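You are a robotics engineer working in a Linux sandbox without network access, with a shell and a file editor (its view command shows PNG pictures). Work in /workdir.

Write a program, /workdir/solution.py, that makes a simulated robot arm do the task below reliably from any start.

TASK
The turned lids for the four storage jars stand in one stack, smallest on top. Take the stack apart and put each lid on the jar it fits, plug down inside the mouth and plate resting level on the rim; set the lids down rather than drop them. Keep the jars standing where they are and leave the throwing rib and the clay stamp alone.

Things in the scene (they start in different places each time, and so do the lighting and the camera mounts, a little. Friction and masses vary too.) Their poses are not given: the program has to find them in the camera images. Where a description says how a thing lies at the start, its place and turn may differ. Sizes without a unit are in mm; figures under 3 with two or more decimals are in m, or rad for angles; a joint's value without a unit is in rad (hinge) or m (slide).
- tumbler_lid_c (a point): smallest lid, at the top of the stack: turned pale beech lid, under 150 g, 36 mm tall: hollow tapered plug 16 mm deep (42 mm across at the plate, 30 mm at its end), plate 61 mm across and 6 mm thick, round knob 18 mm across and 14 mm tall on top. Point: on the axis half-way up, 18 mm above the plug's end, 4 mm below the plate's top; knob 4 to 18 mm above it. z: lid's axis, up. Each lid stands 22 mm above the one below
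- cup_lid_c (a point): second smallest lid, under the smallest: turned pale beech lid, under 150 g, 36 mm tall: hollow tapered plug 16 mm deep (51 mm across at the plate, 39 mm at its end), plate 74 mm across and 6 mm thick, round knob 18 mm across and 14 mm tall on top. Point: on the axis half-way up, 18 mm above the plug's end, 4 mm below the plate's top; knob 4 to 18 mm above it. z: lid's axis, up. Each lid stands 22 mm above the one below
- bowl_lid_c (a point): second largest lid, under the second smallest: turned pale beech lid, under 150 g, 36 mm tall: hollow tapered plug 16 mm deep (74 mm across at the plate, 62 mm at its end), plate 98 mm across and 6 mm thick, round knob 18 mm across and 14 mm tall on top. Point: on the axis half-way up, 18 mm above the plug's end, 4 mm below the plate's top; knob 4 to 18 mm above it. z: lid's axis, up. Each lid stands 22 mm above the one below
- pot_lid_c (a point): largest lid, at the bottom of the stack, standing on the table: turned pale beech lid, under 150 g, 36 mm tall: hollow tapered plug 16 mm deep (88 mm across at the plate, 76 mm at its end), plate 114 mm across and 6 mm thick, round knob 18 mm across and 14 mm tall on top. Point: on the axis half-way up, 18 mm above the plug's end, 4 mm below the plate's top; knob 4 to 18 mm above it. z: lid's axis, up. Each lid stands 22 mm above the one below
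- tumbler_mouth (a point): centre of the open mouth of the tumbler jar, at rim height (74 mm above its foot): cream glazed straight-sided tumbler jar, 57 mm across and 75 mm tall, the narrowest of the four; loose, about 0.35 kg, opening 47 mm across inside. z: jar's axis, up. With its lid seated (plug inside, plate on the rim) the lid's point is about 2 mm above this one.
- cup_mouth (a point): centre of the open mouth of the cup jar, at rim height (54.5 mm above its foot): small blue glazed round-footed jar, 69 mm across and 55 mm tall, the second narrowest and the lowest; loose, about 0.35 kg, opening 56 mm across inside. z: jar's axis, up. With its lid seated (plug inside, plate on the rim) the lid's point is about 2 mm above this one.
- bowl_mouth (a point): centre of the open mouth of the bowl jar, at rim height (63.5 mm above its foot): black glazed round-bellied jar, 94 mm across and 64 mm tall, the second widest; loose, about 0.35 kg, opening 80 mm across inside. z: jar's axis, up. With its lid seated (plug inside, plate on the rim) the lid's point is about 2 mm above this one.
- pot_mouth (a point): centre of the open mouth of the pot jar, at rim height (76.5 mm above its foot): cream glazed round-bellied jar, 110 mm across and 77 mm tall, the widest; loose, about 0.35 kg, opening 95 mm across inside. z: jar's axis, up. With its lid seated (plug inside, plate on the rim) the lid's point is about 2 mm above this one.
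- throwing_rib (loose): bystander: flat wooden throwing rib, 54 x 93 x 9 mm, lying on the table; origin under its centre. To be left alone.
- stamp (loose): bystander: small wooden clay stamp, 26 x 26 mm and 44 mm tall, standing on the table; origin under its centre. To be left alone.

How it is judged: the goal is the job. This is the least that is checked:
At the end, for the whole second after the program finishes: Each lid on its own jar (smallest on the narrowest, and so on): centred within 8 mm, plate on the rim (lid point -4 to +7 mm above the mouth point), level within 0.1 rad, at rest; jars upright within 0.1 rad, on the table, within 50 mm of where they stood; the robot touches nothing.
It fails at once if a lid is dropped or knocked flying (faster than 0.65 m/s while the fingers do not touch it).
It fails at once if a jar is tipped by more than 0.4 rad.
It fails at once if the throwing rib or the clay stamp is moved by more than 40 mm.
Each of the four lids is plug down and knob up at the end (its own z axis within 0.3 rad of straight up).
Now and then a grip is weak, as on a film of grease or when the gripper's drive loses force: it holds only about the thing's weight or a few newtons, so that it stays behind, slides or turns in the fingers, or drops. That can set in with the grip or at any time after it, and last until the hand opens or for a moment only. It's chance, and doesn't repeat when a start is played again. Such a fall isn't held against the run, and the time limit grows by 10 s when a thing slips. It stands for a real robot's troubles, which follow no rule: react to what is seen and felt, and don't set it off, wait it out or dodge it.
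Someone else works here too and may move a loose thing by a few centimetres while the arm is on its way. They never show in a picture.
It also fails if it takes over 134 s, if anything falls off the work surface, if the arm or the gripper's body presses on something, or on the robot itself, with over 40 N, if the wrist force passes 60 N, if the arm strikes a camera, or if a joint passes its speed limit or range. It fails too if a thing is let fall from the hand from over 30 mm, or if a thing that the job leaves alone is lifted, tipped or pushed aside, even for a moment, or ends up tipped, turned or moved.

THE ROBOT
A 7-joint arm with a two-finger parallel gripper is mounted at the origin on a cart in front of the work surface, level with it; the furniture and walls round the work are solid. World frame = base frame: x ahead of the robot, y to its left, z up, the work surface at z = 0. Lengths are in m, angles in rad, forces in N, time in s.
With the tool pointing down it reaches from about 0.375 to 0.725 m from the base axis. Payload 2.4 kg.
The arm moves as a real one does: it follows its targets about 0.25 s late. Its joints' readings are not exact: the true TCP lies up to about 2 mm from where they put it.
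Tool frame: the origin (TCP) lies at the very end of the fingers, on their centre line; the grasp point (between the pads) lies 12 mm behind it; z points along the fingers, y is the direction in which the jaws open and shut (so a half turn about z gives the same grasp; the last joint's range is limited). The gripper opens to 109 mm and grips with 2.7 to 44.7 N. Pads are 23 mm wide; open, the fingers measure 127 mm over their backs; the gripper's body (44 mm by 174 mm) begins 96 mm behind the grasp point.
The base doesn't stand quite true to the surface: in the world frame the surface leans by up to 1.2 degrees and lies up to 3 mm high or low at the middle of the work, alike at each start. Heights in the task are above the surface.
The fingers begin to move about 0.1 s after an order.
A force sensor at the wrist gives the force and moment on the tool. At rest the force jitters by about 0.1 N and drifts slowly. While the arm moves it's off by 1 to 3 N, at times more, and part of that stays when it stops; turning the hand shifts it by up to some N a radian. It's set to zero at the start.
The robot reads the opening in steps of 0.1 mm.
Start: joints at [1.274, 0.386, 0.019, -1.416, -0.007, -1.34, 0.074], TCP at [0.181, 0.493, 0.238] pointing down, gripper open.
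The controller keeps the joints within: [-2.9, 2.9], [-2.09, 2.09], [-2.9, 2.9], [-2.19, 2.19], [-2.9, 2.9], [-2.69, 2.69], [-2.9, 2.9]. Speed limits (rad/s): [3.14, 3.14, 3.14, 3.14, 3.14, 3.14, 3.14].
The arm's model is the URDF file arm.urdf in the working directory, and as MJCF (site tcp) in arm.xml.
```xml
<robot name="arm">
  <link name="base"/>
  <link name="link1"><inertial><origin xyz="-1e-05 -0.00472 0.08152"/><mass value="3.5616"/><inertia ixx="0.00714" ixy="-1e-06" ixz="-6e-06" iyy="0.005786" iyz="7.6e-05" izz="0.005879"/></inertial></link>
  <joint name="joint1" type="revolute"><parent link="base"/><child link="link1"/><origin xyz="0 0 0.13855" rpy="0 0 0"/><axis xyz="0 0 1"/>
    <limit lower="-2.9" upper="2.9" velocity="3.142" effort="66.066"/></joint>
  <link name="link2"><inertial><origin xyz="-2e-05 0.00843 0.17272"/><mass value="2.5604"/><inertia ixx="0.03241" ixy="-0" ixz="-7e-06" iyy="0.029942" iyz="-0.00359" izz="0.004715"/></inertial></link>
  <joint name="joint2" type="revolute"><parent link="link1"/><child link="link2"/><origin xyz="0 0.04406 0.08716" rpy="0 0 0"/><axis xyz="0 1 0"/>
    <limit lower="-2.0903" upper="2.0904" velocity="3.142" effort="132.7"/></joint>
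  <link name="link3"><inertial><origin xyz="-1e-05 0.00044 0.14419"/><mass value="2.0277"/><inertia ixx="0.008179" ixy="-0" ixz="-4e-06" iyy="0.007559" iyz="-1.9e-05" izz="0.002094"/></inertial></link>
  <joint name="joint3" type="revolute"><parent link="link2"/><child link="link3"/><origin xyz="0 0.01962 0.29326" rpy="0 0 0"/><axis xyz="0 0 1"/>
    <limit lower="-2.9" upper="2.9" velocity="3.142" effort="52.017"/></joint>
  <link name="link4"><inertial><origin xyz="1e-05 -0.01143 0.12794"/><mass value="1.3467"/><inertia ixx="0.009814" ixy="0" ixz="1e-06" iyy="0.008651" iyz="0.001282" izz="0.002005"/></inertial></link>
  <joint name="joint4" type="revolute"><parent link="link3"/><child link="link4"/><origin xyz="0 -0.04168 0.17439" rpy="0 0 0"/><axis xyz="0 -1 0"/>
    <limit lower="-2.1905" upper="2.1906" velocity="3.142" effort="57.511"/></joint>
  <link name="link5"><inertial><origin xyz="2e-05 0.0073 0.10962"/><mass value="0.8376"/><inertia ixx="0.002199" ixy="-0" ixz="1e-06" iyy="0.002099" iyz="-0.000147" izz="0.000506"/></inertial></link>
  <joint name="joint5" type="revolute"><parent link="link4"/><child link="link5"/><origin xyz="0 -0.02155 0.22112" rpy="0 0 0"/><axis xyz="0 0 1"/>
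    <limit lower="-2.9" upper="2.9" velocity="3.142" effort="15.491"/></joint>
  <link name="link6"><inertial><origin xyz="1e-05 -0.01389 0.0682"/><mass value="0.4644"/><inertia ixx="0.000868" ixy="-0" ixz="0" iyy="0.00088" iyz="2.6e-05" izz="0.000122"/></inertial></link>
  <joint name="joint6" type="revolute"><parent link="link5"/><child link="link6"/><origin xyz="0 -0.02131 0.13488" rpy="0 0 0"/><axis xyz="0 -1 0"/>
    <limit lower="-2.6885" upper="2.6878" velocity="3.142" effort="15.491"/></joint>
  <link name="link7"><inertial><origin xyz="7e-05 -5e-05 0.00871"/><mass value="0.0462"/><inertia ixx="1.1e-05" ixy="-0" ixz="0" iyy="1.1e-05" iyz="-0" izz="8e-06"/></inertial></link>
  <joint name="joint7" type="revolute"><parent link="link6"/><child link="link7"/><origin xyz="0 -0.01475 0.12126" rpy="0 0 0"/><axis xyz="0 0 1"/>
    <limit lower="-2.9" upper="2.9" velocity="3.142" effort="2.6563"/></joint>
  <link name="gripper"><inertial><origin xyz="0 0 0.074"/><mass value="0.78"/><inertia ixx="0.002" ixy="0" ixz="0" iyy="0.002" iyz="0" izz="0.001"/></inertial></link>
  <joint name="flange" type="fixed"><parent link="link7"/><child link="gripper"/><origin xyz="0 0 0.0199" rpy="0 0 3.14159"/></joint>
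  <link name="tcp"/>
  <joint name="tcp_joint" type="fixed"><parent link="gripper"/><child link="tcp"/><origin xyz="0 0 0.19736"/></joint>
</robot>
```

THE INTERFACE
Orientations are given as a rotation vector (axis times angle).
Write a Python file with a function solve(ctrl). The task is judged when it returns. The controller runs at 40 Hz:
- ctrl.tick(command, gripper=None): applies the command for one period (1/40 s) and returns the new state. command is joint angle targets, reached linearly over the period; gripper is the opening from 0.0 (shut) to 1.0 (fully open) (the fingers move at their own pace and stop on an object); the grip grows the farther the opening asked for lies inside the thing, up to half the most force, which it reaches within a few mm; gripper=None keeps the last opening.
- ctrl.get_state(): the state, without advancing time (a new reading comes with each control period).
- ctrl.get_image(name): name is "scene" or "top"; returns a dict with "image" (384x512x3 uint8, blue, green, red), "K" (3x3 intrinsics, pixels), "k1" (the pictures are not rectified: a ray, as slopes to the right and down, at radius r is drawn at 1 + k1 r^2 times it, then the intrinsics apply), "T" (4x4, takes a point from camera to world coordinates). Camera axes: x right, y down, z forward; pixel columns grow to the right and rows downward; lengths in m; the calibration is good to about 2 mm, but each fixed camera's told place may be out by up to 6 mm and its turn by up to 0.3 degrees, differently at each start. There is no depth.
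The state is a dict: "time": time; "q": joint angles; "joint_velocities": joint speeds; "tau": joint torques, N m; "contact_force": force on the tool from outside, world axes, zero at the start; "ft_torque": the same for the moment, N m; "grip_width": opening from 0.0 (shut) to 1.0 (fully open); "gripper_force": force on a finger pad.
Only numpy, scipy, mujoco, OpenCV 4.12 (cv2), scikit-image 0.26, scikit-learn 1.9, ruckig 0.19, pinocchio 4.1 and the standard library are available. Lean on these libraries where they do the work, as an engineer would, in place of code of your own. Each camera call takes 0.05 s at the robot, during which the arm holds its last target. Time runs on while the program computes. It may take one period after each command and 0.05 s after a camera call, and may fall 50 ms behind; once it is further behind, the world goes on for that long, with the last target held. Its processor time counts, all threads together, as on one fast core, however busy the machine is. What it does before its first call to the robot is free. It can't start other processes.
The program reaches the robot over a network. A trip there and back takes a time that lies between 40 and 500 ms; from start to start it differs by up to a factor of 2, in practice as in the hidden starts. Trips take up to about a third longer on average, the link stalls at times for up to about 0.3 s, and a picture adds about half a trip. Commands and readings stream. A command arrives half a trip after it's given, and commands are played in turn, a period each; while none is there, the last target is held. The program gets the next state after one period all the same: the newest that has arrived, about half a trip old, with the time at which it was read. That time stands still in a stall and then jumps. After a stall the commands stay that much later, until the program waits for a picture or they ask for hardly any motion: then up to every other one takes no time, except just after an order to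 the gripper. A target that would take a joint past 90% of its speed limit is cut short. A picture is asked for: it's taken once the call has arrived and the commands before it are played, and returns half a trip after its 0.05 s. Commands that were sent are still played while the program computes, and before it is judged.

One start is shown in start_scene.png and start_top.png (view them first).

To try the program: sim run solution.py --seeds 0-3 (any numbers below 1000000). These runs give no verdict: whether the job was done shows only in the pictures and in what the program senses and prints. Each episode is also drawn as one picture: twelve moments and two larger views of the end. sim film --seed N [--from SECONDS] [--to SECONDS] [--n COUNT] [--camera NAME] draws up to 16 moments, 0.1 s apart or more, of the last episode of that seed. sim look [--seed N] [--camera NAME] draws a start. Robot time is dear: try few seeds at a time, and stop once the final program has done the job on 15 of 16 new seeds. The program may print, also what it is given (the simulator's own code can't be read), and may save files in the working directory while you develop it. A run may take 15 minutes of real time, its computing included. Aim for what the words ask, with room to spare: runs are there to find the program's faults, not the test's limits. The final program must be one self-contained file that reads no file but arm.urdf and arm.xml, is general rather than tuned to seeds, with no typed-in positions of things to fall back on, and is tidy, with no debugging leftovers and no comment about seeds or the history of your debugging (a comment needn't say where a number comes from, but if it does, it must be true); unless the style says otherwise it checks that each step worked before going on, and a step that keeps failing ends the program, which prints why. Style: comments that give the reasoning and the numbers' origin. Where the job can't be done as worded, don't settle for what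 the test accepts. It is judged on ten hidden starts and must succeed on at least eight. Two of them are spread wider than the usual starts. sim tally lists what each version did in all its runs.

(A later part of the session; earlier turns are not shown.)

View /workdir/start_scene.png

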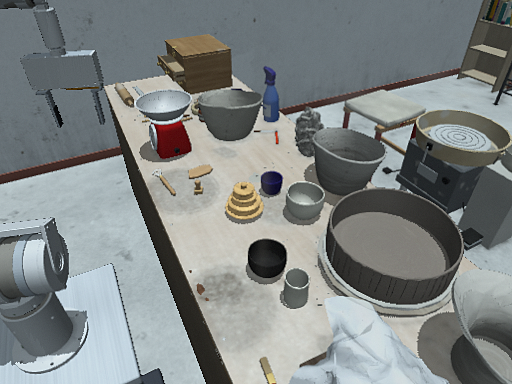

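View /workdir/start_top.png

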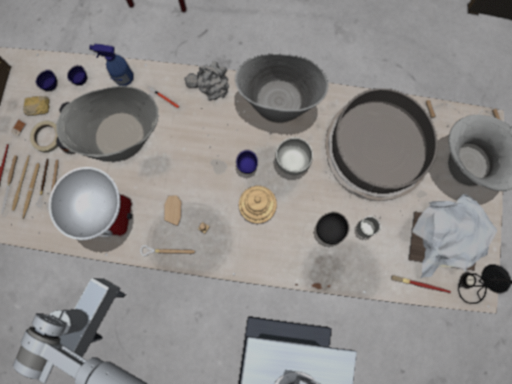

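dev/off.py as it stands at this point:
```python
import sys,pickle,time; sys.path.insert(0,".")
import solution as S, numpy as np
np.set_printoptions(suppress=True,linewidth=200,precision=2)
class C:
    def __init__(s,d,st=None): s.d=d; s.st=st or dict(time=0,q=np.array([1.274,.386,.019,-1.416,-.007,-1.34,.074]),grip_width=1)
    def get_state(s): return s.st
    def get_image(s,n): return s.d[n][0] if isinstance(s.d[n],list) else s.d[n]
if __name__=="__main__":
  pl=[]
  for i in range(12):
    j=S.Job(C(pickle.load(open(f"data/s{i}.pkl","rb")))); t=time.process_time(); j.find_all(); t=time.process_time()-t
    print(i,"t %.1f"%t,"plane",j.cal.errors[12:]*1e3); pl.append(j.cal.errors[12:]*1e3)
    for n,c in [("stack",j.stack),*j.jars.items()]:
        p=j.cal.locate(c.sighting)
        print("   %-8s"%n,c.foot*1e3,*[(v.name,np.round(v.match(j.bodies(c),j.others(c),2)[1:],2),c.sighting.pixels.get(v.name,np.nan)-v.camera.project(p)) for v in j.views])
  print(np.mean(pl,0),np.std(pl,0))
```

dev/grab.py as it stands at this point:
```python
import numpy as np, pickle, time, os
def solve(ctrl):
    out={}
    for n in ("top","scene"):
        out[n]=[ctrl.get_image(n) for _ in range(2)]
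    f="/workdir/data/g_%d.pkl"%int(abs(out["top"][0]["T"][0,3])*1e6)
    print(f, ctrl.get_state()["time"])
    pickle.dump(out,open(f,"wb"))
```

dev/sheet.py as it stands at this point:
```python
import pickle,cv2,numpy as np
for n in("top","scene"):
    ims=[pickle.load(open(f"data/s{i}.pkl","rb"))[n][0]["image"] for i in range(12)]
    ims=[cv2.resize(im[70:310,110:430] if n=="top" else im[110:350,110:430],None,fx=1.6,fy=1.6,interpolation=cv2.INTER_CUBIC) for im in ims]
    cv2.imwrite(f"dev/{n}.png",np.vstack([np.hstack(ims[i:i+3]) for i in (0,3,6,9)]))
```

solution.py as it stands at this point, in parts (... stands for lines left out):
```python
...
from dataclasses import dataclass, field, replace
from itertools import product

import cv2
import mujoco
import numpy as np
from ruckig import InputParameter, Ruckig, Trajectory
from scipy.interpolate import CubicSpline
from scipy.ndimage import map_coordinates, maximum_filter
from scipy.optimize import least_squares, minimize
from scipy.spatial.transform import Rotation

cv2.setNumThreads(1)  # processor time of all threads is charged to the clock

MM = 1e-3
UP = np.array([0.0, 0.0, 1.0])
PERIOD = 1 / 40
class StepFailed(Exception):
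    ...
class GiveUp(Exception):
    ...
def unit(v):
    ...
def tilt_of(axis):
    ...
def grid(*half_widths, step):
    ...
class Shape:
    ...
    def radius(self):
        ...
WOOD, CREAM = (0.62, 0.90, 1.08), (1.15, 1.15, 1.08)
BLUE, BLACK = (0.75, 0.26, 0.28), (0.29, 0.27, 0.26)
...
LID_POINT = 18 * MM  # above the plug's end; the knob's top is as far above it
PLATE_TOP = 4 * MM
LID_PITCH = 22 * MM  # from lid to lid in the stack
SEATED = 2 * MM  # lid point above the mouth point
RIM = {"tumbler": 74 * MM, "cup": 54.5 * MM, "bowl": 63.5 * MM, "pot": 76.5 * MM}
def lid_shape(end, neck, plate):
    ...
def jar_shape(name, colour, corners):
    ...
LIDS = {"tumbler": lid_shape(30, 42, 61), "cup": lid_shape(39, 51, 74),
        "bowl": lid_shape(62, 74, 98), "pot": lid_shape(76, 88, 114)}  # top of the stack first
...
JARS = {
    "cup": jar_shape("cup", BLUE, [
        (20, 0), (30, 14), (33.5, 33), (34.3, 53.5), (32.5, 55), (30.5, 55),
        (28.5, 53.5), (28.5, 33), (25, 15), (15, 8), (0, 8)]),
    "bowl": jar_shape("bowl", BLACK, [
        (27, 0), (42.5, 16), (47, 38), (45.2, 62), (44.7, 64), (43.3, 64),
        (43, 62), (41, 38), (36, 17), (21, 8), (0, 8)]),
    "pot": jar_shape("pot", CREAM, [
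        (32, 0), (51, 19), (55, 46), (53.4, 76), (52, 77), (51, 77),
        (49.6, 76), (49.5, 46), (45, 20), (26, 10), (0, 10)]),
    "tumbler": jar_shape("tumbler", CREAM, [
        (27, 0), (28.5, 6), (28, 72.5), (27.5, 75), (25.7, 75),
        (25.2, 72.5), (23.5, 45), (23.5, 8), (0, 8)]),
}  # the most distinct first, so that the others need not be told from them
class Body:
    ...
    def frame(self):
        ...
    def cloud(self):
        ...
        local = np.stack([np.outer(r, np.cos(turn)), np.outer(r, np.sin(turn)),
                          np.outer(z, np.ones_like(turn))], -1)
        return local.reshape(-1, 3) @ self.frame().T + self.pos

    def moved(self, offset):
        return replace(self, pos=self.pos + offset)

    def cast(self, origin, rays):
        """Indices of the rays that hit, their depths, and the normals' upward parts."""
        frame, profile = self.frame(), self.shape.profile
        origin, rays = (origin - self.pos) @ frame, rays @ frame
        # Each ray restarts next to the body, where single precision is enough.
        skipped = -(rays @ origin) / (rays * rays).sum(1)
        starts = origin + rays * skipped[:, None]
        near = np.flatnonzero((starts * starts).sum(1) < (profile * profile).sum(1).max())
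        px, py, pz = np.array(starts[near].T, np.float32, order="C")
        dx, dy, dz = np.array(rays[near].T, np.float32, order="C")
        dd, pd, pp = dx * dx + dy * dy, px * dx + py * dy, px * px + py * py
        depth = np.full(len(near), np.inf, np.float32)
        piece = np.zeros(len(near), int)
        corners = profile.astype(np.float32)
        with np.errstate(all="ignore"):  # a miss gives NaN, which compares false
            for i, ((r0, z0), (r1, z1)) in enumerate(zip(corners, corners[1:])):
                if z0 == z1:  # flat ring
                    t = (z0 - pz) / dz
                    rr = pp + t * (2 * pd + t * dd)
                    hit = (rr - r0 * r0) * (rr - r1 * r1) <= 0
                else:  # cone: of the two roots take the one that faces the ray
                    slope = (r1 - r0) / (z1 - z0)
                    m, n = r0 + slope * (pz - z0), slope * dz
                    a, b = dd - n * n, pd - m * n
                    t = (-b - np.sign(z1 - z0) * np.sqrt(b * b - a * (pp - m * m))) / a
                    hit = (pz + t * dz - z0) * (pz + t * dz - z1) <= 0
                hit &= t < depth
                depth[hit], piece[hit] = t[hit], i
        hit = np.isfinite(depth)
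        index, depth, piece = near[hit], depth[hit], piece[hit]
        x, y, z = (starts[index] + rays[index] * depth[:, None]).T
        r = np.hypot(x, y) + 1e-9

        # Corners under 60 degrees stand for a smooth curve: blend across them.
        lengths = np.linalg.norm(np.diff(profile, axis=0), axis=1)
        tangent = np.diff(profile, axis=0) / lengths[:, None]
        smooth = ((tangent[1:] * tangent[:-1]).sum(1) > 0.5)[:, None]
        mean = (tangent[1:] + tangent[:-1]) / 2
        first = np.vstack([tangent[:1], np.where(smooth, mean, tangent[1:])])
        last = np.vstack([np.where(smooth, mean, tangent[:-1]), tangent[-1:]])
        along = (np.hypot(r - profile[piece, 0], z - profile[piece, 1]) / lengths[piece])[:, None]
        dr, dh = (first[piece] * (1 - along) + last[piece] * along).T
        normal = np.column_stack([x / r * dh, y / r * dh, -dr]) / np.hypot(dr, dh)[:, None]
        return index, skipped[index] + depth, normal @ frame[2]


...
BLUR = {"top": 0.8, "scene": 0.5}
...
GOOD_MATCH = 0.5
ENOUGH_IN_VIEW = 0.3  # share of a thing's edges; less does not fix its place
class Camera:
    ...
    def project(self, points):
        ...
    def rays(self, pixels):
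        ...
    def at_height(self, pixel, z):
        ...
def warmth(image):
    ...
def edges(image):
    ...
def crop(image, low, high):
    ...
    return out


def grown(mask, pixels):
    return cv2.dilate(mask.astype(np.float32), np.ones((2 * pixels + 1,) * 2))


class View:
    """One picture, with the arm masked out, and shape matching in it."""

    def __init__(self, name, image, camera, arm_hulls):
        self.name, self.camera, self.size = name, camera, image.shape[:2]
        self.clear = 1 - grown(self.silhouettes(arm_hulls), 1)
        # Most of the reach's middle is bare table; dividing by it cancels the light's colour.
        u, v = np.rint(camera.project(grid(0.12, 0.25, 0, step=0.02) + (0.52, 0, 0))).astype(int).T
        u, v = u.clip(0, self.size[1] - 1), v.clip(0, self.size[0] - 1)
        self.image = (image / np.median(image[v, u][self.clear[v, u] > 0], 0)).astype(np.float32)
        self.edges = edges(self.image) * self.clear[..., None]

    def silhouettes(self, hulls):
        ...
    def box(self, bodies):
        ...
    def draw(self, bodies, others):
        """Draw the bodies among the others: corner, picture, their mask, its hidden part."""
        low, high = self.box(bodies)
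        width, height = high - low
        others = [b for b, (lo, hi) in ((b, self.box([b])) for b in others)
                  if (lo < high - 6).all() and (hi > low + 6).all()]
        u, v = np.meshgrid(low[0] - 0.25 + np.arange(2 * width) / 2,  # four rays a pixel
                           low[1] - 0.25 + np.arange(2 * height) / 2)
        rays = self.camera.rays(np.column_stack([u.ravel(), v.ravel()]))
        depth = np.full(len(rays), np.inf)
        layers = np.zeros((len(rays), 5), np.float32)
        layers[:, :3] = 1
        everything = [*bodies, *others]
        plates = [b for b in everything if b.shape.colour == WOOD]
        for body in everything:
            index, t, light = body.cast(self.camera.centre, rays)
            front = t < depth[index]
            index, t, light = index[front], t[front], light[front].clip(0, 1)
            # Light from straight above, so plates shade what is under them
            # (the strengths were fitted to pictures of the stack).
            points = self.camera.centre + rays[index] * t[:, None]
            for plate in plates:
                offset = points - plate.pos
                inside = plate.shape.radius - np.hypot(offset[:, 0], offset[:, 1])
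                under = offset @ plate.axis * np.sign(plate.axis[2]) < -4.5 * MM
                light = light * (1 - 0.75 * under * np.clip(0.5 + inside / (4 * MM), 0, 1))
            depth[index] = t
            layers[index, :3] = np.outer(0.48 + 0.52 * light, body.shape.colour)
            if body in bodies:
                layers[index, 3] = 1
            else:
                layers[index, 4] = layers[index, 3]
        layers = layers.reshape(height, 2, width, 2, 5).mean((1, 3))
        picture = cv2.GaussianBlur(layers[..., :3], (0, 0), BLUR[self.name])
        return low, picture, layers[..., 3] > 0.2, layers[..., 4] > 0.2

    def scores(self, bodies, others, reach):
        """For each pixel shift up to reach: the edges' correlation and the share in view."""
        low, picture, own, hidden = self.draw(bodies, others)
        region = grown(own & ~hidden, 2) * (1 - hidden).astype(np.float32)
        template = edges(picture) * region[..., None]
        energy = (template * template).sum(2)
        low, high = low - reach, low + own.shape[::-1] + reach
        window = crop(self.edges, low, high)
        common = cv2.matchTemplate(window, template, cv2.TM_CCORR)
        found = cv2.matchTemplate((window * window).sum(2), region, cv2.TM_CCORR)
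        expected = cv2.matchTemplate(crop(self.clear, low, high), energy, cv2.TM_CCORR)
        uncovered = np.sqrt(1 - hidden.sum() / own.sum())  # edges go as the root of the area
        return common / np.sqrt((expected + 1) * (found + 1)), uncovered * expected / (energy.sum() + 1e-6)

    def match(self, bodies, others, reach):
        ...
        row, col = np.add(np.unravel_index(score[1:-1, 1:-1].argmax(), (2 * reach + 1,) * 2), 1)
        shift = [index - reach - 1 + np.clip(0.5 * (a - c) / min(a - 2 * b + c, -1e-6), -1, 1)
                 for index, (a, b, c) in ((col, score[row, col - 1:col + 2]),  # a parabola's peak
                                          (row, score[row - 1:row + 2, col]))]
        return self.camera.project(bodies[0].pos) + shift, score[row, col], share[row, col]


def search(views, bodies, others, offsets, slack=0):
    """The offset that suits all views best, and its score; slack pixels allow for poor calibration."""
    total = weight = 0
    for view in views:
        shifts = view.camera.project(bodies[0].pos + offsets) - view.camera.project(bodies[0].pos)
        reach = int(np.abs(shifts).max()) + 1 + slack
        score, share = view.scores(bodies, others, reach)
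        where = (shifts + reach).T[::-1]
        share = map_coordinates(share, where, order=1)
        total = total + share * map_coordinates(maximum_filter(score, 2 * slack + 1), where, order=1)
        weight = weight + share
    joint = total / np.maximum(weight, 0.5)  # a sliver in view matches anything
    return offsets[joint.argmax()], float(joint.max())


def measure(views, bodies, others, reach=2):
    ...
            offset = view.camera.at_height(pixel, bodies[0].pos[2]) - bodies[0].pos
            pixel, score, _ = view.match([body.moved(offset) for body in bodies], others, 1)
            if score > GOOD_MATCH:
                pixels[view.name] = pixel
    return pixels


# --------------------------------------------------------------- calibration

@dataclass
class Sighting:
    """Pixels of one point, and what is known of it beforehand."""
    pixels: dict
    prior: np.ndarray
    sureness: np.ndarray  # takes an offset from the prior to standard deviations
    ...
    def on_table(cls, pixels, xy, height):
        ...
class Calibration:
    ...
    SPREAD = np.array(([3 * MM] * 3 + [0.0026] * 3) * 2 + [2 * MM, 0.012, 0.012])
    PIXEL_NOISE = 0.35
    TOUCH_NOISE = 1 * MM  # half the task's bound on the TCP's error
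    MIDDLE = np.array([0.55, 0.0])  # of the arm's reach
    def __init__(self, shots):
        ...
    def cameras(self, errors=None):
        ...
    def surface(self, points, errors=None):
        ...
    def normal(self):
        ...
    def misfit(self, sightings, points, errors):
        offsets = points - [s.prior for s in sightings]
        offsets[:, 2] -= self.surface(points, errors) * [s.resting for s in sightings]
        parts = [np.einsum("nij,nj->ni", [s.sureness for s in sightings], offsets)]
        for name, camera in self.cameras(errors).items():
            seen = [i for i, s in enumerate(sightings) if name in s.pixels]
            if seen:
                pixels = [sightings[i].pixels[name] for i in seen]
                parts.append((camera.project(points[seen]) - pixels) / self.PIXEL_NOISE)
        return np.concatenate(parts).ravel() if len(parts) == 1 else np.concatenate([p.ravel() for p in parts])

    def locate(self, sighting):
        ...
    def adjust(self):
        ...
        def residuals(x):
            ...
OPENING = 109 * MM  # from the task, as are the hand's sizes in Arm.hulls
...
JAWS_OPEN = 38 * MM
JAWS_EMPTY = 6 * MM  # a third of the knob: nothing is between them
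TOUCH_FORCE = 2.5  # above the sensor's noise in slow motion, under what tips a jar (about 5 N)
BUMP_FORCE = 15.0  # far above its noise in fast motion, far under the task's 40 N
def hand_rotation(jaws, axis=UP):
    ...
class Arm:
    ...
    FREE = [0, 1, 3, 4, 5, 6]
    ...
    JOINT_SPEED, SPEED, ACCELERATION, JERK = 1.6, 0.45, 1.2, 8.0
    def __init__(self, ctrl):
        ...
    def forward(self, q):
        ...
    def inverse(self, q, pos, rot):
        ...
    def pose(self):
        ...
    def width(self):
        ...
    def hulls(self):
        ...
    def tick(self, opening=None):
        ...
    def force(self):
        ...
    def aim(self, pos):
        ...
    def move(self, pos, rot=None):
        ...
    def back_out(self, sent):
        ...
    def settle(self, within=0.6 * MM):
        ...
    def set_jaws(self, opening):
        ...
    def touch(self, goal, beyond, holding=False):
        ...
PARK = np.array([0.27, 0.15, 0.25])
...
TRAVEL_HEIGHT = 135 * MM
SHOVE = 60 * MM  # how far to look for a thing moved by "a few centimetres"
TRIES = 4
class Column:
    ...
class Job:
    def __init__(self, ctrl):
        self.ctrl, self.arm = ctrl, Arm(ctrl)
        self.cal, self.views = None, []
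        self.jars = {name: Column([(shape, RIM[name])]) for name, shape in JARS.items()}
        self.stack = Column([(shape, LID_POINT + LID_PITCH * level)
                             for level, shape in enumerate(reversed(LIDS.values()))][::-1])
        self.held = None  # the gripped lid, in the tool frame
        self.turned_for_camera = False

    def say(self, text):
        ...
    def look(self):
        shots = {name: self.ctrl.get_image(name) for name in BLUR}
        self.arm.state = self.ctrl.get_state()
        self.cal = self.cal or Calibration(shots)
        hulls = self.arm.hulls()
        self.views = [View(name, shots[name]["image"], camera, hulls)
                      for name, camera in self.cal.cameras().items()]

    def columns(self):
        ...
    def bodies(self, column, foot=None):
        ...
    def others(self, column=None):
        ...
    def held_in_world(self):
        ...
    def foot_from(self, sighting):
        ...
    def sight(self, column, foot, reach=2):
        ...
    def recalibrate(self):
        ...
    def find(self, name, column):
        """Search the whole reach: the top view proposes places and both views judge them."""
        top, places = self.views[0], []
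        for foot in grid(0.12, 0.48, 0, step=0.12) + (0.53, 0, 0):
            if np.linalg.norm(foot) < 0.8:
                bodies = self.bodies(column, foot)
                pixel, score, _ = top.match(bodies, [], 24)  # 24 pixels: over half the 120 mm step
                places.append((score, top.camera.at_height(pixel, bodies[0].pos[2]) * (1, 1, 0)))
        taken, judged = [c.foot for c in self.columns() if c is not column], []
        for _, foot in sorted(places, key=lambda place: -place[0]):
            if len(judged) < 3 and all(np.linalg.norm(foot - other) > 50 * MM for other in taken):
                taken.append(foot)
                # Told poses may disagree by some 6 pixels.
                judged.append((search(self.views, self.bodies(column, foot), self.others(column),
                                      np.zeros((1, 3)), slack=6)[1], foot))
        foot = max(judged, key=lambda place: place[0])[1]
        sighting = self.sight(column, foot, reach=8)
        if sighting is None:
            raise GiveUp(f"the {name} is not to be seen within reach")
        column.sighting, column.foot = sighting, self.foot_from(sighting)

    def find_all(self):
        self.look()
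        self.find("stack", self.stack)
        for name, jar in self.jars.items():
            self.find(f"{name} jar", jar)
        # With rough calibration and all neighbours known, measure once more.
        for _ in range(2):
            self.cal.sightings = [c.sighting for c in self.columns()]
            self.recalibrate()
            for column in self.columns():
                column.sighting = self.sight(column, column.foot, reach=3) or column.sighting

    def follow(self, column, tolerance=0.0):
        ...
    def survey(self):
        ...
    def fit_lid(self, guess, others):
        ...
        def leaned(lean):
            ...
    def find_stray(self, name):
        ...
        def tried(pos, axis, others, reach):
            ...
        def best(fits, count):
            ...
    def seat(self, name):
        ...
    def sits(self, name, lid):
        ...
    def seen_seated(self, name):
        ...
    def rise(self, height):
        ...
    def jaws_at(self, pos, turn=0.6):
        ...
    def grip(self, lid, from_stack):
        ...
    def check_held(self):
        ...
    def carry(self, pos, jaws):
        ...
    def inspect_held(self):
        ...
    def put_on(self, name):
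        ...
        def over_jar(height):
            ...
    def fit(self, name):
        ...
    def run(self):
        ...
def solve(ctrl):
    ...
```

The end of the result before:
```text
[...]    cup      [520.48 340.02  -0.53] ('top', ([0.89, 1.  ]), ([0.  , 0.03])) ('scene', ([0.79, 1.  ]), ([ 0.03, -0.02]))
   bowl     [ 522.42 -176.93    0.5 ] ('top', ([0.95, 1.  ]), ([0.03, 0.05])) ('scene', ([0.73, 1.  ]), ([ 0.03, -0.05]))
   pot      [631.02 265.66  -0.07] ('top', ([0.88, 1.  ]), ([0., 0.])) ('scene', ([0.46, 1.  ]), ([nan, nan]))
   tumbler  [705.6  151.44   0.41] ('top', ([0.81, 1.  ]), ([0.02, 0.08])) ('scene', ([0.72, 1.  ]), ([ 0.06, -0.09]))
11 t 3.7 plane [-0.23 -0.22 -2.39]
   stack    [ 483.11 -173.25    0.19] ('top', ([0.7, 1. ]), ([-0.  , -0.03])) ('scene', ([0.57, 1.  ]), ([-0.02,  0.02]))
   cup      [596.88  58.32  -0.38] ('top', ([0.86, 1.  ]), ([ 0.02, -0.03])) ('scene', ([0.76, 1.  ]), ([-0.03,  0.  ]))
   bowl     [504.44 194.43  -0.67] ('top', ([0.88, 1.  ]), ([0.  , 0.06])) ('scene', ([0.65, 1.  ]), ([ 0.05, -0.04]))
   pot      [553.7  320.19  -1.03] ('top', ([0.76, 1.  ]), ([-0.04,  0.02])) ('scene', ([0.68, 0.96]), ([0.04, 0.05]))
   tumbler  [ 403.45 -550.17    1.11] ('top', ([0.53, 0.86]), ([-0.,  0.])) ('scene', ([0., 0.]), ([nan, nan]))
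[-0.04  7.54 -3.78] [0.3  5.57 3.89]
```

```bash
cd /workdir; cat > dev/t3.py <<'E'
import sys,pickle,time; sys.path[:0]=[".","dev"]
import solution as S, numpy as np,cv2
from off import C
res=pickle.load(open("dev/res.pkl","rb"))
rows=[]
for i,name,xy in [(2,"tumbler",(.477,.143)),(11,"tumbler",(.455,.09)),(0,"pot",None),(10,"pot",None),(1,"pot",None)]:
    j=S.Job(C(pickle.load(open(f"data/s{i}.pkl","rb")))); j.look()
    xy=xy or res[i,name][3][:2]; row=[]
    for v in j.views:
        b=S.Body(S.JARS[name],np.array([*xy,S.RIM[name]]))
        for r in (10,2): px,sc,_=v.match([b],[],r); b.pos=v.camera.at_height(px,b.pos[2])
        print(i,name,v.name,sc,b.pos)
        low,pic,own,_=v.draw([b],[]); im=S.crop(v.image,low,low+own.shape[::-1])
        row+=[cv2.resize(np.clip(a*190,0,255).astype(np.uint8),(280,280),interpolation=cv2.INTER_NEAREST) for a in(im,pic)]
    rows.append(np.hstack(row))
cv2.imwrite("dev/a.png",np.vstack(rows))
E
python3 dev/t3.py
```

View /workdir/dev/a.png

```text
2 tumbler top 0.5426448 [0.47 0.15 0.07]
2 tumbler scene 0.57633555 [0.46 0.15 0.07]
11 tumbler top 0.6178202 [0.45 0.1  0.07]
11 tumbler scene 0.27076358 [0.45 0.08 0.07]
0 pot top 0.77915823 [ 0.55 -0.01  0.08]
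0 pot scene 0.47839534 [ 0.55 -0.01  0.08]
10 pot top 0.88339955 [0.63 0.27 0.08]
10 pot scene 0.45491576 [0.63 0.27 0.08]
1 pot top 0.7729679 [0.41 0.05 0.08]
1 pot scene 0.5634956 [0.42 0.03 0.08]
```

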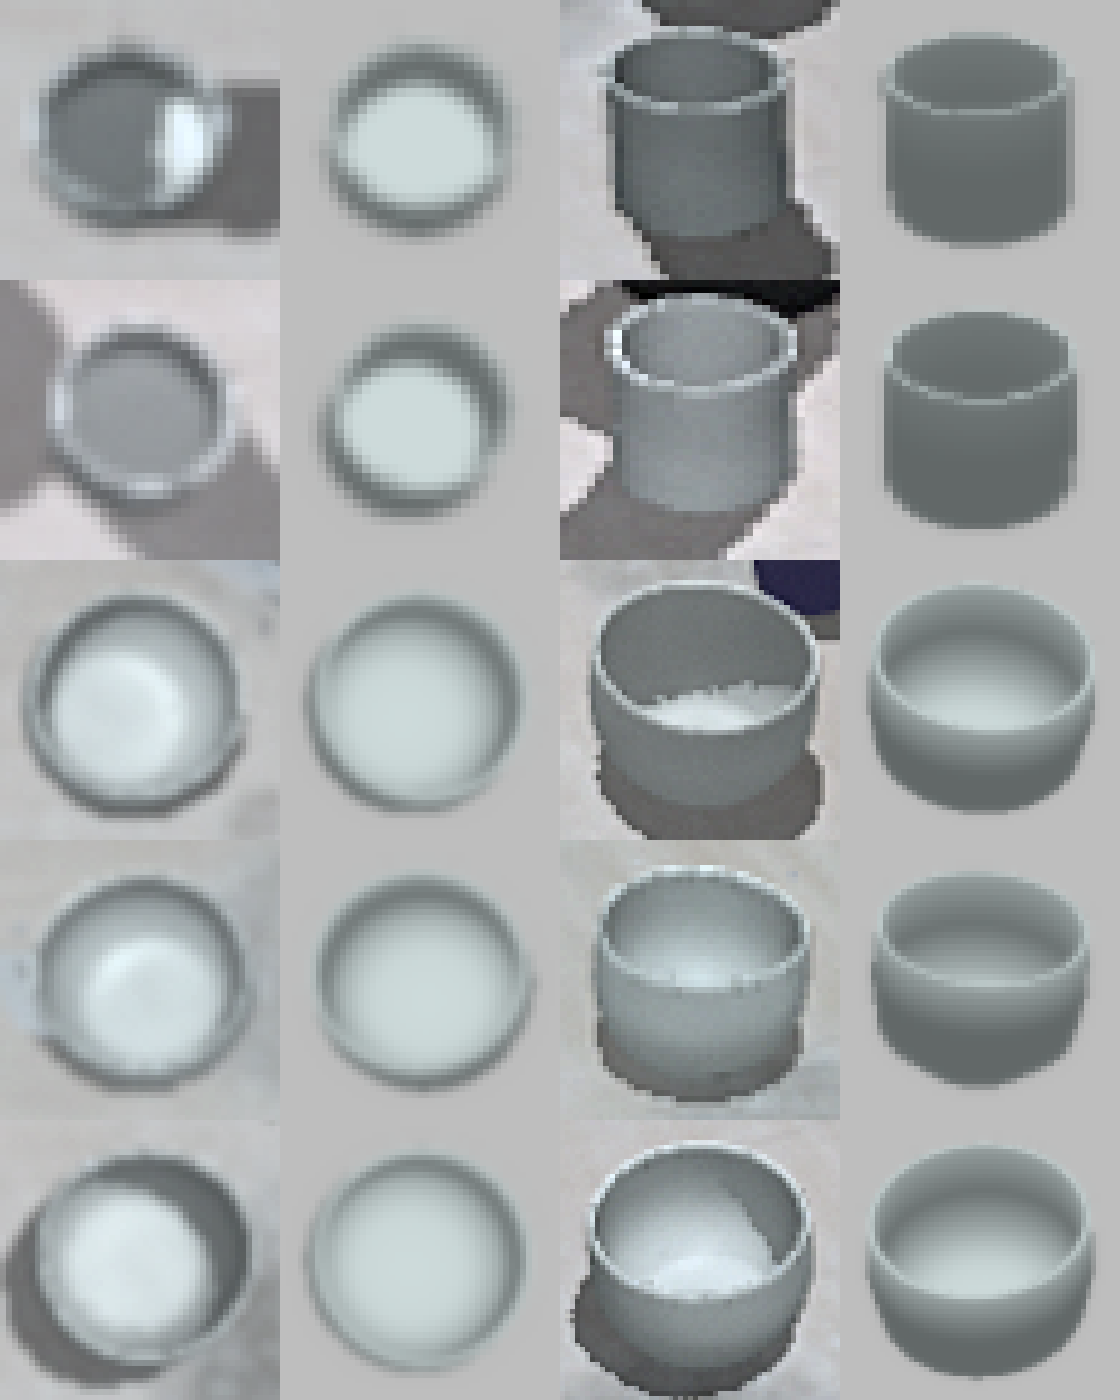

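```bash
cd /workdir; sim run dev/grab.py --seeds 12-23 | grep -v peaks > dev/log
i=12; for f in $(grep -o '/workdir/data/g_[0-9]*.pkl' dev/log); do mv $f data/s$i.pkl; i=$((i+1)); done; sed -i 's/range(12)/range(12,24)/' dev/sheet.py; python3 dev/sheet.py
```

View /workdir/dev/top.png

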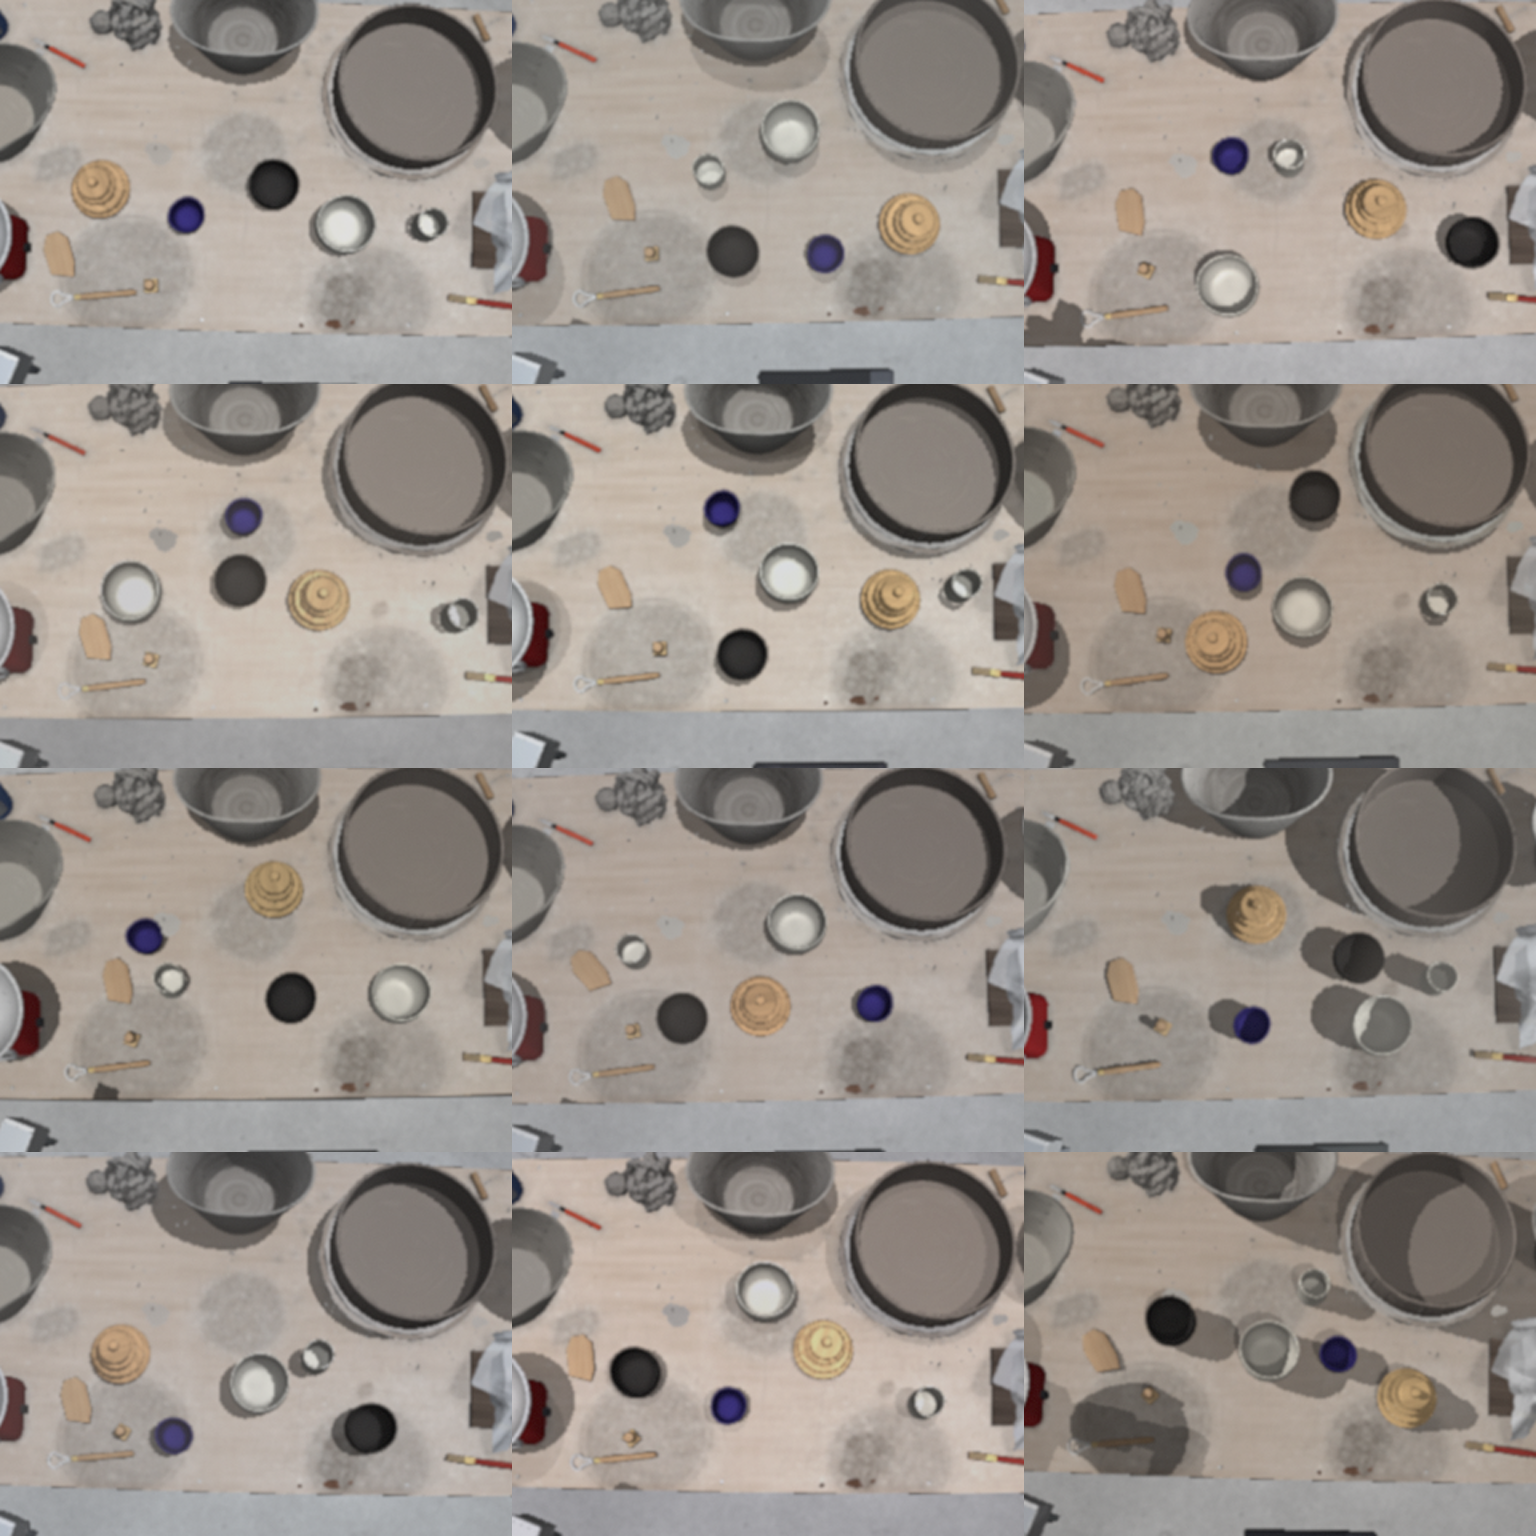

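```bash
cd /workdir; python3 - <<'E'
s=open("solution.py").read()
def rep(a,b,n=1):
    global s
    assert s.count(a)>=1,a
    s=s.replace(a,b)
rep('''    def cast(self, origin, rays):
        """Indices of the rays that hit, their depths, and the normals' upward parts."""''','''    def cast(self, origin, rays):
        """Indices of the rays that hit, their depths, and the profile's pieces they hit."""''')
rep('''        index, depth, piece = near[hit], depth[hit], piece[hit]
        x, y, z = (starts[index] + rays[index] * depth[:, None]).T
        r = np.hypot(x, y) + 1e-9

''','''        return near[hit], skipped[near[hit]] + depth[hit], piece[hit]

    def normals(self, points, piece):
        frame, profile = self.frame(), self.shape.profile
        x, y, z = ((points - self.pos) @ frame).T
        r = np.hypot(x, y) + 1e-9
''')
rep('''        normal = np.column_stack([x / r * dh, y / r * dh, -dr]) / np.hypot(dr, dh)[:, None]
        return index, skipped[index] + depth, normal @ frame[2]
''','''        return np.column_stack([x / r * dh, y / r * dh, -dr]) / np.hypot(dr, dh)[:, None] @ frame.T
''')
rep('''    def __init__(self, name, image, camera, arm_hulls):
        self.name, self.camera, self.size = name, camera, image.shape[:2]''','''    def __init__(self, name, image, camera, lamp, arm_hulls):
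        self.name, self.camera, self.lamp, self.size = name, camera, lamp, image.shape[:2]''')
a=s.index("        others = [b for b, (lo, hi) in"); b=s.index("    def scores(")
s=s[:a]+'''        u, v = np.meshgrid(low[0] - 0.25 + np.arange(2 * width) / 2,  # four rays a pixel
                           low[1] - 0.25 + np.arange(2 * height) / 2)
        eye, rays = self.camera.centre, self.camera.rays(np.column_stack([u.ravel(), v.ravel()]))
        depth = (-5 * MM - eye[2]) / rays[:, 2]  # the table, low enough not to cut into anything
        normal, colour = np.tile(UP, (len(rays), 1)), np.ones((len(rays), 3), np.float32)
        own, hidden = np.zeros((2, len(rays)), np.float32)
        for body in [*bodies, *near_rays(others, eye, bodies)]:
            index, t, piece = body.cast(eye, rays)
            front = t < depth[index]
            index, t, piece = index[front], t[front], piece[front]
            depth[index], colour[index] = t, body.shape.colour
            normal[index] = body.normals(eye + rays[index] * t[:, None], piece)
            if body in bodies:
                own[index] = 1
            else:
                hidden[index] = own[index]

        # Beams end 1 mm off the surface, so that it does not shade itself.
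        beams = eye + rays * depth[:, None] + normal * MM - self.lamp
        direct = ((normal * beams).sum(1) / beams[:, 2]).clip(0, 1.2)
        lit = np.flatnonzero(direct)
        for body in [*bodies, *near_rays(others, self.lamp, bodies)]:
            index, t, _ = body.cast(self.lamp, beams[lit])
            direct[lit[index[t < 1]]] = 0
        # Shares of even light, light from above and the lamp's, fitted to pictures.
        colour *= (P[0] + P[1] * normal[:, 2].clip(0, 1) + (1-P[0]-P[1]) * direct)[:, None]

        def pixels(values):
            return cv2.resize(values.reshape(2 * height, 2 * width, -1), (width, height),
                              interpolation=cv2.INTER_AREA)

        picture = cv2.GaussianBlur(pixels(colour), (0, 0), BLUR[self.name])
        return low, picture, pixels(own) > 0.2, pixels(hidden) > 0.2

'''+s[b:]
rep('''class View:''','''def near_rays(others, origin, bodies):
    """Those of the others that, seen from origin, may overlap the bodies."""
    def overlap(a, b):
        sizes = [np.linalg.norm(c.shape.profile, axis=1).max() / np.linalg.norm(c.pos - origin) for c in (a, b)]
        return np.linalg.norm(unit(a.pos - origin) - unit(b.pos - origin)) < sum(sizes)
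    return [other for other in others if any(overlap(other, body) for body in bodies)]


P=[.45,.2]
class View:''')
rep('''# --------------------------------------------------------------- calibration
''','''def lamp_at(slope):
    """A lamp at ceiling height whose light reaches the work at this slope from the vertical."""
    return np.array([0.55, 0.1, 0.0]) + 2.0 * np.array([slope[0], slope[1], 1.0])


def find_lamp(views, bodies):
    """The lamp that would put the bodies' shadows where the pictures are dark."""
    clouds = [body.cloud() for body in bodies]
    # Shadows are about 0.6 as bright as the table, its stains over 0.8.
    darkness = [(0.8 - view.image.mean(2)).clip(-0.2, 0.2) * view.clear * (1 - view.silhouettes(clouds))
                for view in views]

    def fit(slope):
        lamp = lamp_at(slope)
        shadows = [lamp + (cloud - lamp) * (lamp[2] / (lamp[2] - cloud[:, 2:])) for cloud in clouds]
        return sum(cv2.sumElems(cv2.copyTo(dark, view.silhouettes(shadows)))[0] for view, dark in zip(views, darkness))

    slope = np.zeros(3)
    for half, step in ((1.5, 0.5), (0.34, 0.17), (0.1, 0.05)):
        slope = max(slope + grid(half, half, 0, step=step), key=fit)
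    return lamp_at(slope)


# --------------------------------------------------------------- calibration
''')
rep("self.cal, self.views = None, []","self.cal, self.views, self.lamp = None, [], lamp_at((0, 0))")
rep('shots[name]["image"], camera, hulls)','shots[name]["image"], camera, self.lamp, hulls)')
rep('''        for name, jar in self.jars.items():
            self.find(f"{name} jar", jar)
''','''        for name in ("cup", "bowl"):
            self.find(f"{name} jar", self.jars[name])
        # The cream jars are as bright as the table and show only by light and shade.
        self.lamp = find_lamp(self.views, self.others())
        for view in self.views:
            view.lamp = self.lamp
        for name in ("pot", "tumbler"):
            self.find(f"{name} jar", self.jars[name])
''')
rep('''                judged.append((search(self.views, self.bodies(column, foot), self.others(column),
                                      np.zeros((1, 3)), slack=6)[1], foot))''','''                matches = [view.match(self.bodies(column, foot), self.others(column), 6) for view in self.views]
                judged.append((sum(score for _, score, _ in matches), foot))''')
rep('''        foot = max(judged''','''        self.dbg=sorted([round(float(j[0]),2) for j in judged])[::-1]; column.dbg=self.dbg
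        foot = max(judged''')
rep('''def search(views, bodies, others, offsets, slack=0):
    """The offset that suits all views best, and its score; slack pixels allow for poor calibration."""''','''def search(views, bodies, others, offsets):
    """The offset of the bodies that suits all views best, and its score."""''')
rep(" + 1 + slack"," + 1"); rep("maximum_filter(score, 2 * slack + 1)","score"); rep(", maximum_filter","")
rep("        return np.concatenate(parts).ravel() if len(parts) == 1 else np.concatenate([p.ravel() for p in parts])","        return np.concatenate([part.ravel() for part in parts])")
open("solution.py","w").write(s)
E
cat > dev/off2.py <<'E'
import sys,pickle,time; sys.path[:0]=[".","dev"]
import solution as S, numpy as np
from off import C
from multiprocessing import Pool
def one(i):
    j=S.Job(C(pickle.load(open(f"data/s{i}.pkl","rb")))); t=time.process_time()
    try: j.find_all()
    except S.GiveUp as e: return f"{i} {e}",None
    t=time.process_time()-t
    o="%2d t %.1f pl %s lamp %s"%(i,t,(j.cal.errors[12:]*1e3).round(),j.lamp.round(1)[:2])
    for n,c in [("stack",j.stack),*j.jars.items()]:
        p=j.cal.locate(c.sighting)
        o+=" |%s %s"%(n[:2],getattr(c,"dbg",[0,0])[:2])+"".join(" %.2f"%v.match(j.bodies(c),j.others(c),2)[1] for v in j.views)+" r%.1f"%max(np.abs(c.sighting.pixels.get(v.name,np.nan)-v.camera.project(p)).max() for v in j.views)
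    j.ctrl=j.arm=None
    return o,j
if __name__=="__main__":
    r=Pool(4).map(one,range(24)); print(*[a for a,b in r],sep="\n"); pickle.dump([b for a,b in r],open("dev/jobs.pkl","wb"))
    pl=[b.cal.errors[12:]*1e3 for a,b in r if b]; print(np.mean(pl,0),np.std(pl,0))
E
OMP_NUM_THREADS=1 python3 dev/off2.py
```

```text
 0 t 4.9 pl [ 0.  4. -2.] lamp [0.5 0.2] |st [1.62, 0.44] 0.83 0.82 r0.4 |cu [1.64, 0.88] 0.92 0.76 r0.3 |bo [1.78, 0.55] 0.96 0.83 r0.2 |po [1.48, 0.55] 0.85 0.64 r0.2 |tu [1.43, 0.59] 0.75 0.69 r0.3
 1 t 5.2 pl [-1. 12. -2.] lamp [ 0.8 -0.1] |st [1.68, 0.34] 0.88 0.83 r0.2 |cu [1.6, 0.84] 0.93 0.79 r0.2 |bo [1.73, 0.81] 0.96 0.81 r0.2 |po [1.5, 0.51] 0.86 0.67 r0.0 |tu [1.52, 0.78] 0.83 0.74 r0.1
 2 t 5.7 pl [-0. 15.  1.] lamp [0.6 0.8] |st [1.41, 0.33] 0.87 0.71 r0.1 |cu [1.58, 0.62] 0.87 0.79 r0.1 |bo [1.59, 0.65] 0.90 0.76 r0.1 |po [1.53, 0.5] 0.83 0.73 r0.1 |tu [1.37, 0.56] 0.74 0.64 r0.2
 3 t 5.3 pl [  0.   9. -12.] lamp [ 0.3 -0. ] |st [1.59, 0.35] 0.88 0.81 r0.1 |cu [1.68, 0.86] 0.91 0.79 r0.1 |bo [1.72, 0.51] 0.94 0.80 r0.2 |po [1.31, 0.58] 0.71 0.64 r0.3 |tu [1.66, 0.52] 0.86 0.85 r0.1
 4 t 4.2 pl [-0.  8. -5.] lamp [0.6 0.2] |st [1.72, 0.45] 0.86 0.89 r0.2 |cu [1.65, 0.93] 0.90 0.77 r0.1 |bo [1.83, 0.53] 0.96 0.87 r0.3 |po [1.56, 0.54] 0.87 0.72 r0.2 |tu [1.76, 0.62] 0.94 0.85 r0.2
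 5 t 5.4 pl [ 0. -7. -4.] lamp [ 0.2 -0.4] |st [1.6, 0.46] 0.81 0.87 r0.3 |cu [1.64, 0.99] 0.90 0.80 r0.2 |bo [1.7, 0.55] 0.94 0.82 r0.2 |po [1.46, 0.6] 0.71 0.75 r0.3 |tu [1.53, 0.7] 0.68 0.85 r0.3
 6 t 4.6 pl [ 0. 11. -5.] lamp [ 0.6 -0.1] |st [1.6, 0.36] 0.90 0.83 r0.0 |cu [1.6, 1.07] 0.86 0.76 r0.0 |bo [1.77, 0.77] 0.94 0.84 r0.2 |po [1.62, 0.63] 0.87 0.76 r0.2 |tu [1.69, 0.72] 0.87 0.84 r0.1
 7 t 5.2 pl [-0. 17. -3.] lamp [0.4 0.1] |st [1.57, 0.47] 0.84 0.83 r0.1 |cu [1.66, 0.91] 0.91 0.76 r0.1 |bo [1.78, 0.54] 0.96 0.84 r0.1 |po [1.6, 0.58] 0.93 0.68 r0.2 |tu [1.76, 0.82] 0.93 0.85 r0.2
 8 t 4.8 pl [ 0. 15. -9.] lamp [0.3 0. ] |st [1.53, 0.4] 0.78 0.83 r0.2 |cu [1.62, 0.98] 0.90 0.74 r0.1 |bo [1.78, 0.57] 0.96 0.89 r0.1 |po [1.48, 0.54] 0.81 0.69 r0.3 |tu [1.69, 0.56] 0.86 0.85 r0.2
 9 t 4.4 pl [ 0.  5. -1.] lamp [0.9 0. ] |st [1.64, 0.33] 0.85 0.92 r0.1 |cu [1.64, 0.84] 0.90 0.75 r0.1 |bo [1.74, 0.86] 0.94 0.81 r0.2 |po [1.49, 0.6] 0.85 0.67 r0.1 |tu [1.69, 0.76] 0.92 0.82 r0.1
10 t 5.1 pl [0. 6. 1.] lamp [ 0.2 -0.3] |st [1.61, 0.42] 0.89 0.86 r0.1 |cu [1.67, 0.94] 0.83 0.83 r0.1 |bo [1.66, 0.56] 0.96 0.75 r0.1 |po [1.35, 0.6] 0.70 0.67 r0.1 |tu [1.55, 0.75] 0.85 0.76 r0.1
11 t 4.9 pl [-0.  7. -5.] lamp [1.6 1. ] |st [1.32, 0.47] 0.86 0.64 r0.0 |cu [1.58, 0.75] 0.88 0.81 r0.1 |bo [1.49, 0.7] 0.85 0.79 r0.1 |po [1.47, 0.44] 0.77 0.71 r0.1 |tu [1.49, 0.84] 0.82 0.71 r0.2
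12 t 4.6 pl [-1. -1. -9.] lamp [0.5 0. ] |st [1.7, 0.53] 0.86 0.90 r0.2 |cu [1.58, 0.87] 0.90 0.69 r0.2 |bo [1.7, 0.63] 0.96 0.81 r0.1 |po [1.66, 0.6] 0.92 0.74 r0.3 |tu [1.7, 0.63] 0.93 0.80 r0.1
13 t 4.1 pl [-0. 14. -3.] lamp [ 0.3 -0. ] |st [1.59, 0.48] 0.89 0.81 r0.1 |cu [1.64, 1.01] 0.89 0.79 r0.0 |bo [1.74, 0.55] 0.95 0.83 r0.1 |po [1.52, 0.58] 0.88 0.64 r0.2 |tu [1.69, 0.74] 0.90 0.87 r0.1
14 t 5.0 pl [-0. 12.  0.] lamp [-0.  -0.5] |st [1.42, 0.52] 0.88 0.84 r0.1 |cu [1.61, 0.75] 0.86 0.78 r0.3 |bo [1.72, 0.53] 0.95 0.88 r0.0 |po [1.3, 0.61] 0.70 0.62 r0.2 |tu [1.54, 0.62] 0.79 0.77 r0.1
15 t 5.3 pl [-1.  7. -1.] lamp [ 0.5 -0.2] |st [1.51, 0.37] 0.84 0.83 r0.2 |cu [1.62, 0.84] 0.87 0.78 r0.2 |bo [1.74, 0.69] 0.97 0.83 r0.1 |po [1.51, 0.57] 0.77 0.76 r0.0 |tu [1.62, 0.67] 0.88 0.79 r0.1
16 t 4.2 pl [ 0. 12. -6.] lamp [ 0.6 -0.1] |st [1.6, 0.41] 0.89 0.81 r0.1 |cu [1.69, 0.71] 0.91 0.80 r0.1 |bo [1.74, 0.68] 0.96 0.82 r0.2 |po [1.56, 0.62] 0.90 0.68 r0.1 |tu [1.28, 0.81] 0.88 0.41 r0.0
17 t 5.6 pl [  0.  14. -10.] lamp [0.9 0.2] |st [1.65, 0.43] 0.87 0.80 r0.4 |cu [1.42, 0.85] 0.89 0.79 r0.1 |bo [1.74, 0.86] 0.96 0.82 r0.1 |po [1.6, 0.48] 0.92 0.72 r0.1 |tu [1.58, 0.56] 0.89 0.72 r0.1
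18 t 5.1 pl [-1.  4. -0.] lamp [0.3 0.2] |st [1.66, 0.39] 0.88 0.83 r0.1 |cu [1.61, 0.8] 0.90 0.78 r0.2 |bo [1.75, 0.59] 0.94 0.86 r0.1 |po [1.56, 0.56] 0.88 0.71 r0.1 |tu [1.56, 0.6] 0.85 0.70 r0.1
19 t 6.3 pl [-1. 12. -4.] lamp [ 0.4 -0. ] |st [1.55, 0.44] 0.81 0.85 r0.1 |cu [1.62, 0.99] 0.91 0.76 r0.1 |bo [1.7, 0.64] 0.95 0.82 r0.1 |po [1.53, 0.59] 0.94 0.62 r0.2 |tu [1.6, 0.77] 0.90 0.76 r0.0
20 t 5.3 pl [ 0. 17. -5.] lamp [-0.1 -1.5] |st [1.44, 0.5] 0.89 0.75 r0.2 |cu [1.46, 0.62] 0.91 0.80 r0.2 |bo [1.45, 0.64] 0.83 0.77 r0.3 |po [1.1, 0.56] 0.70 0.42 r0.0 |tu [1.4, 0.69] 0.90 0.54 r0.3
21 t 4.6 pl [0. 8. 2.] lamp [ 0.6 -0.6] |st [1.71, 0.44] 0.86 0.92 r0.1 |cu [1.59, 0.91] 0.83 0.79 r0.2 |bo [1.69, 0.7] 0.94 0.83 r0.1 |po [1.68, 0.54] 0.91 0.79 r0.3 |tu [1.73, 0.82] 0.91 0.86 r0.1
22 t 4.7 pl [-0.  9. -9.] lamp [0.3 0.3] |st [1.52, 0.41] 0.79 0.79 r0.2 |cu [1.62, 0.91] 0.91 0.75 r0.1 |bo [1.75, 0.56] 0.95 0.83 r0.2 |po [1.61, 0.53] 0.90 0.69 r0.3 |tu [1.67, 0.61] 0.92 0.78 r0.0
23 t 4.6 pl [ 0. 11.  1.] lamp [1. 2.] |st [1.38, 0.41] 0.81 0.77 r0.2 |cu [1.54, 0.83] 0.83 0.81 r0.1 |bo [1.61, 0.91] 0.81 0.85 r0.2 |po [1.25, 0.45] 0.57 0.73 r0.2 |tu [1.58, 0.67] 0.81 0.80 r0.2
[-0.08  9.21 -3.64] [0.36 5.53 3.81]
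```

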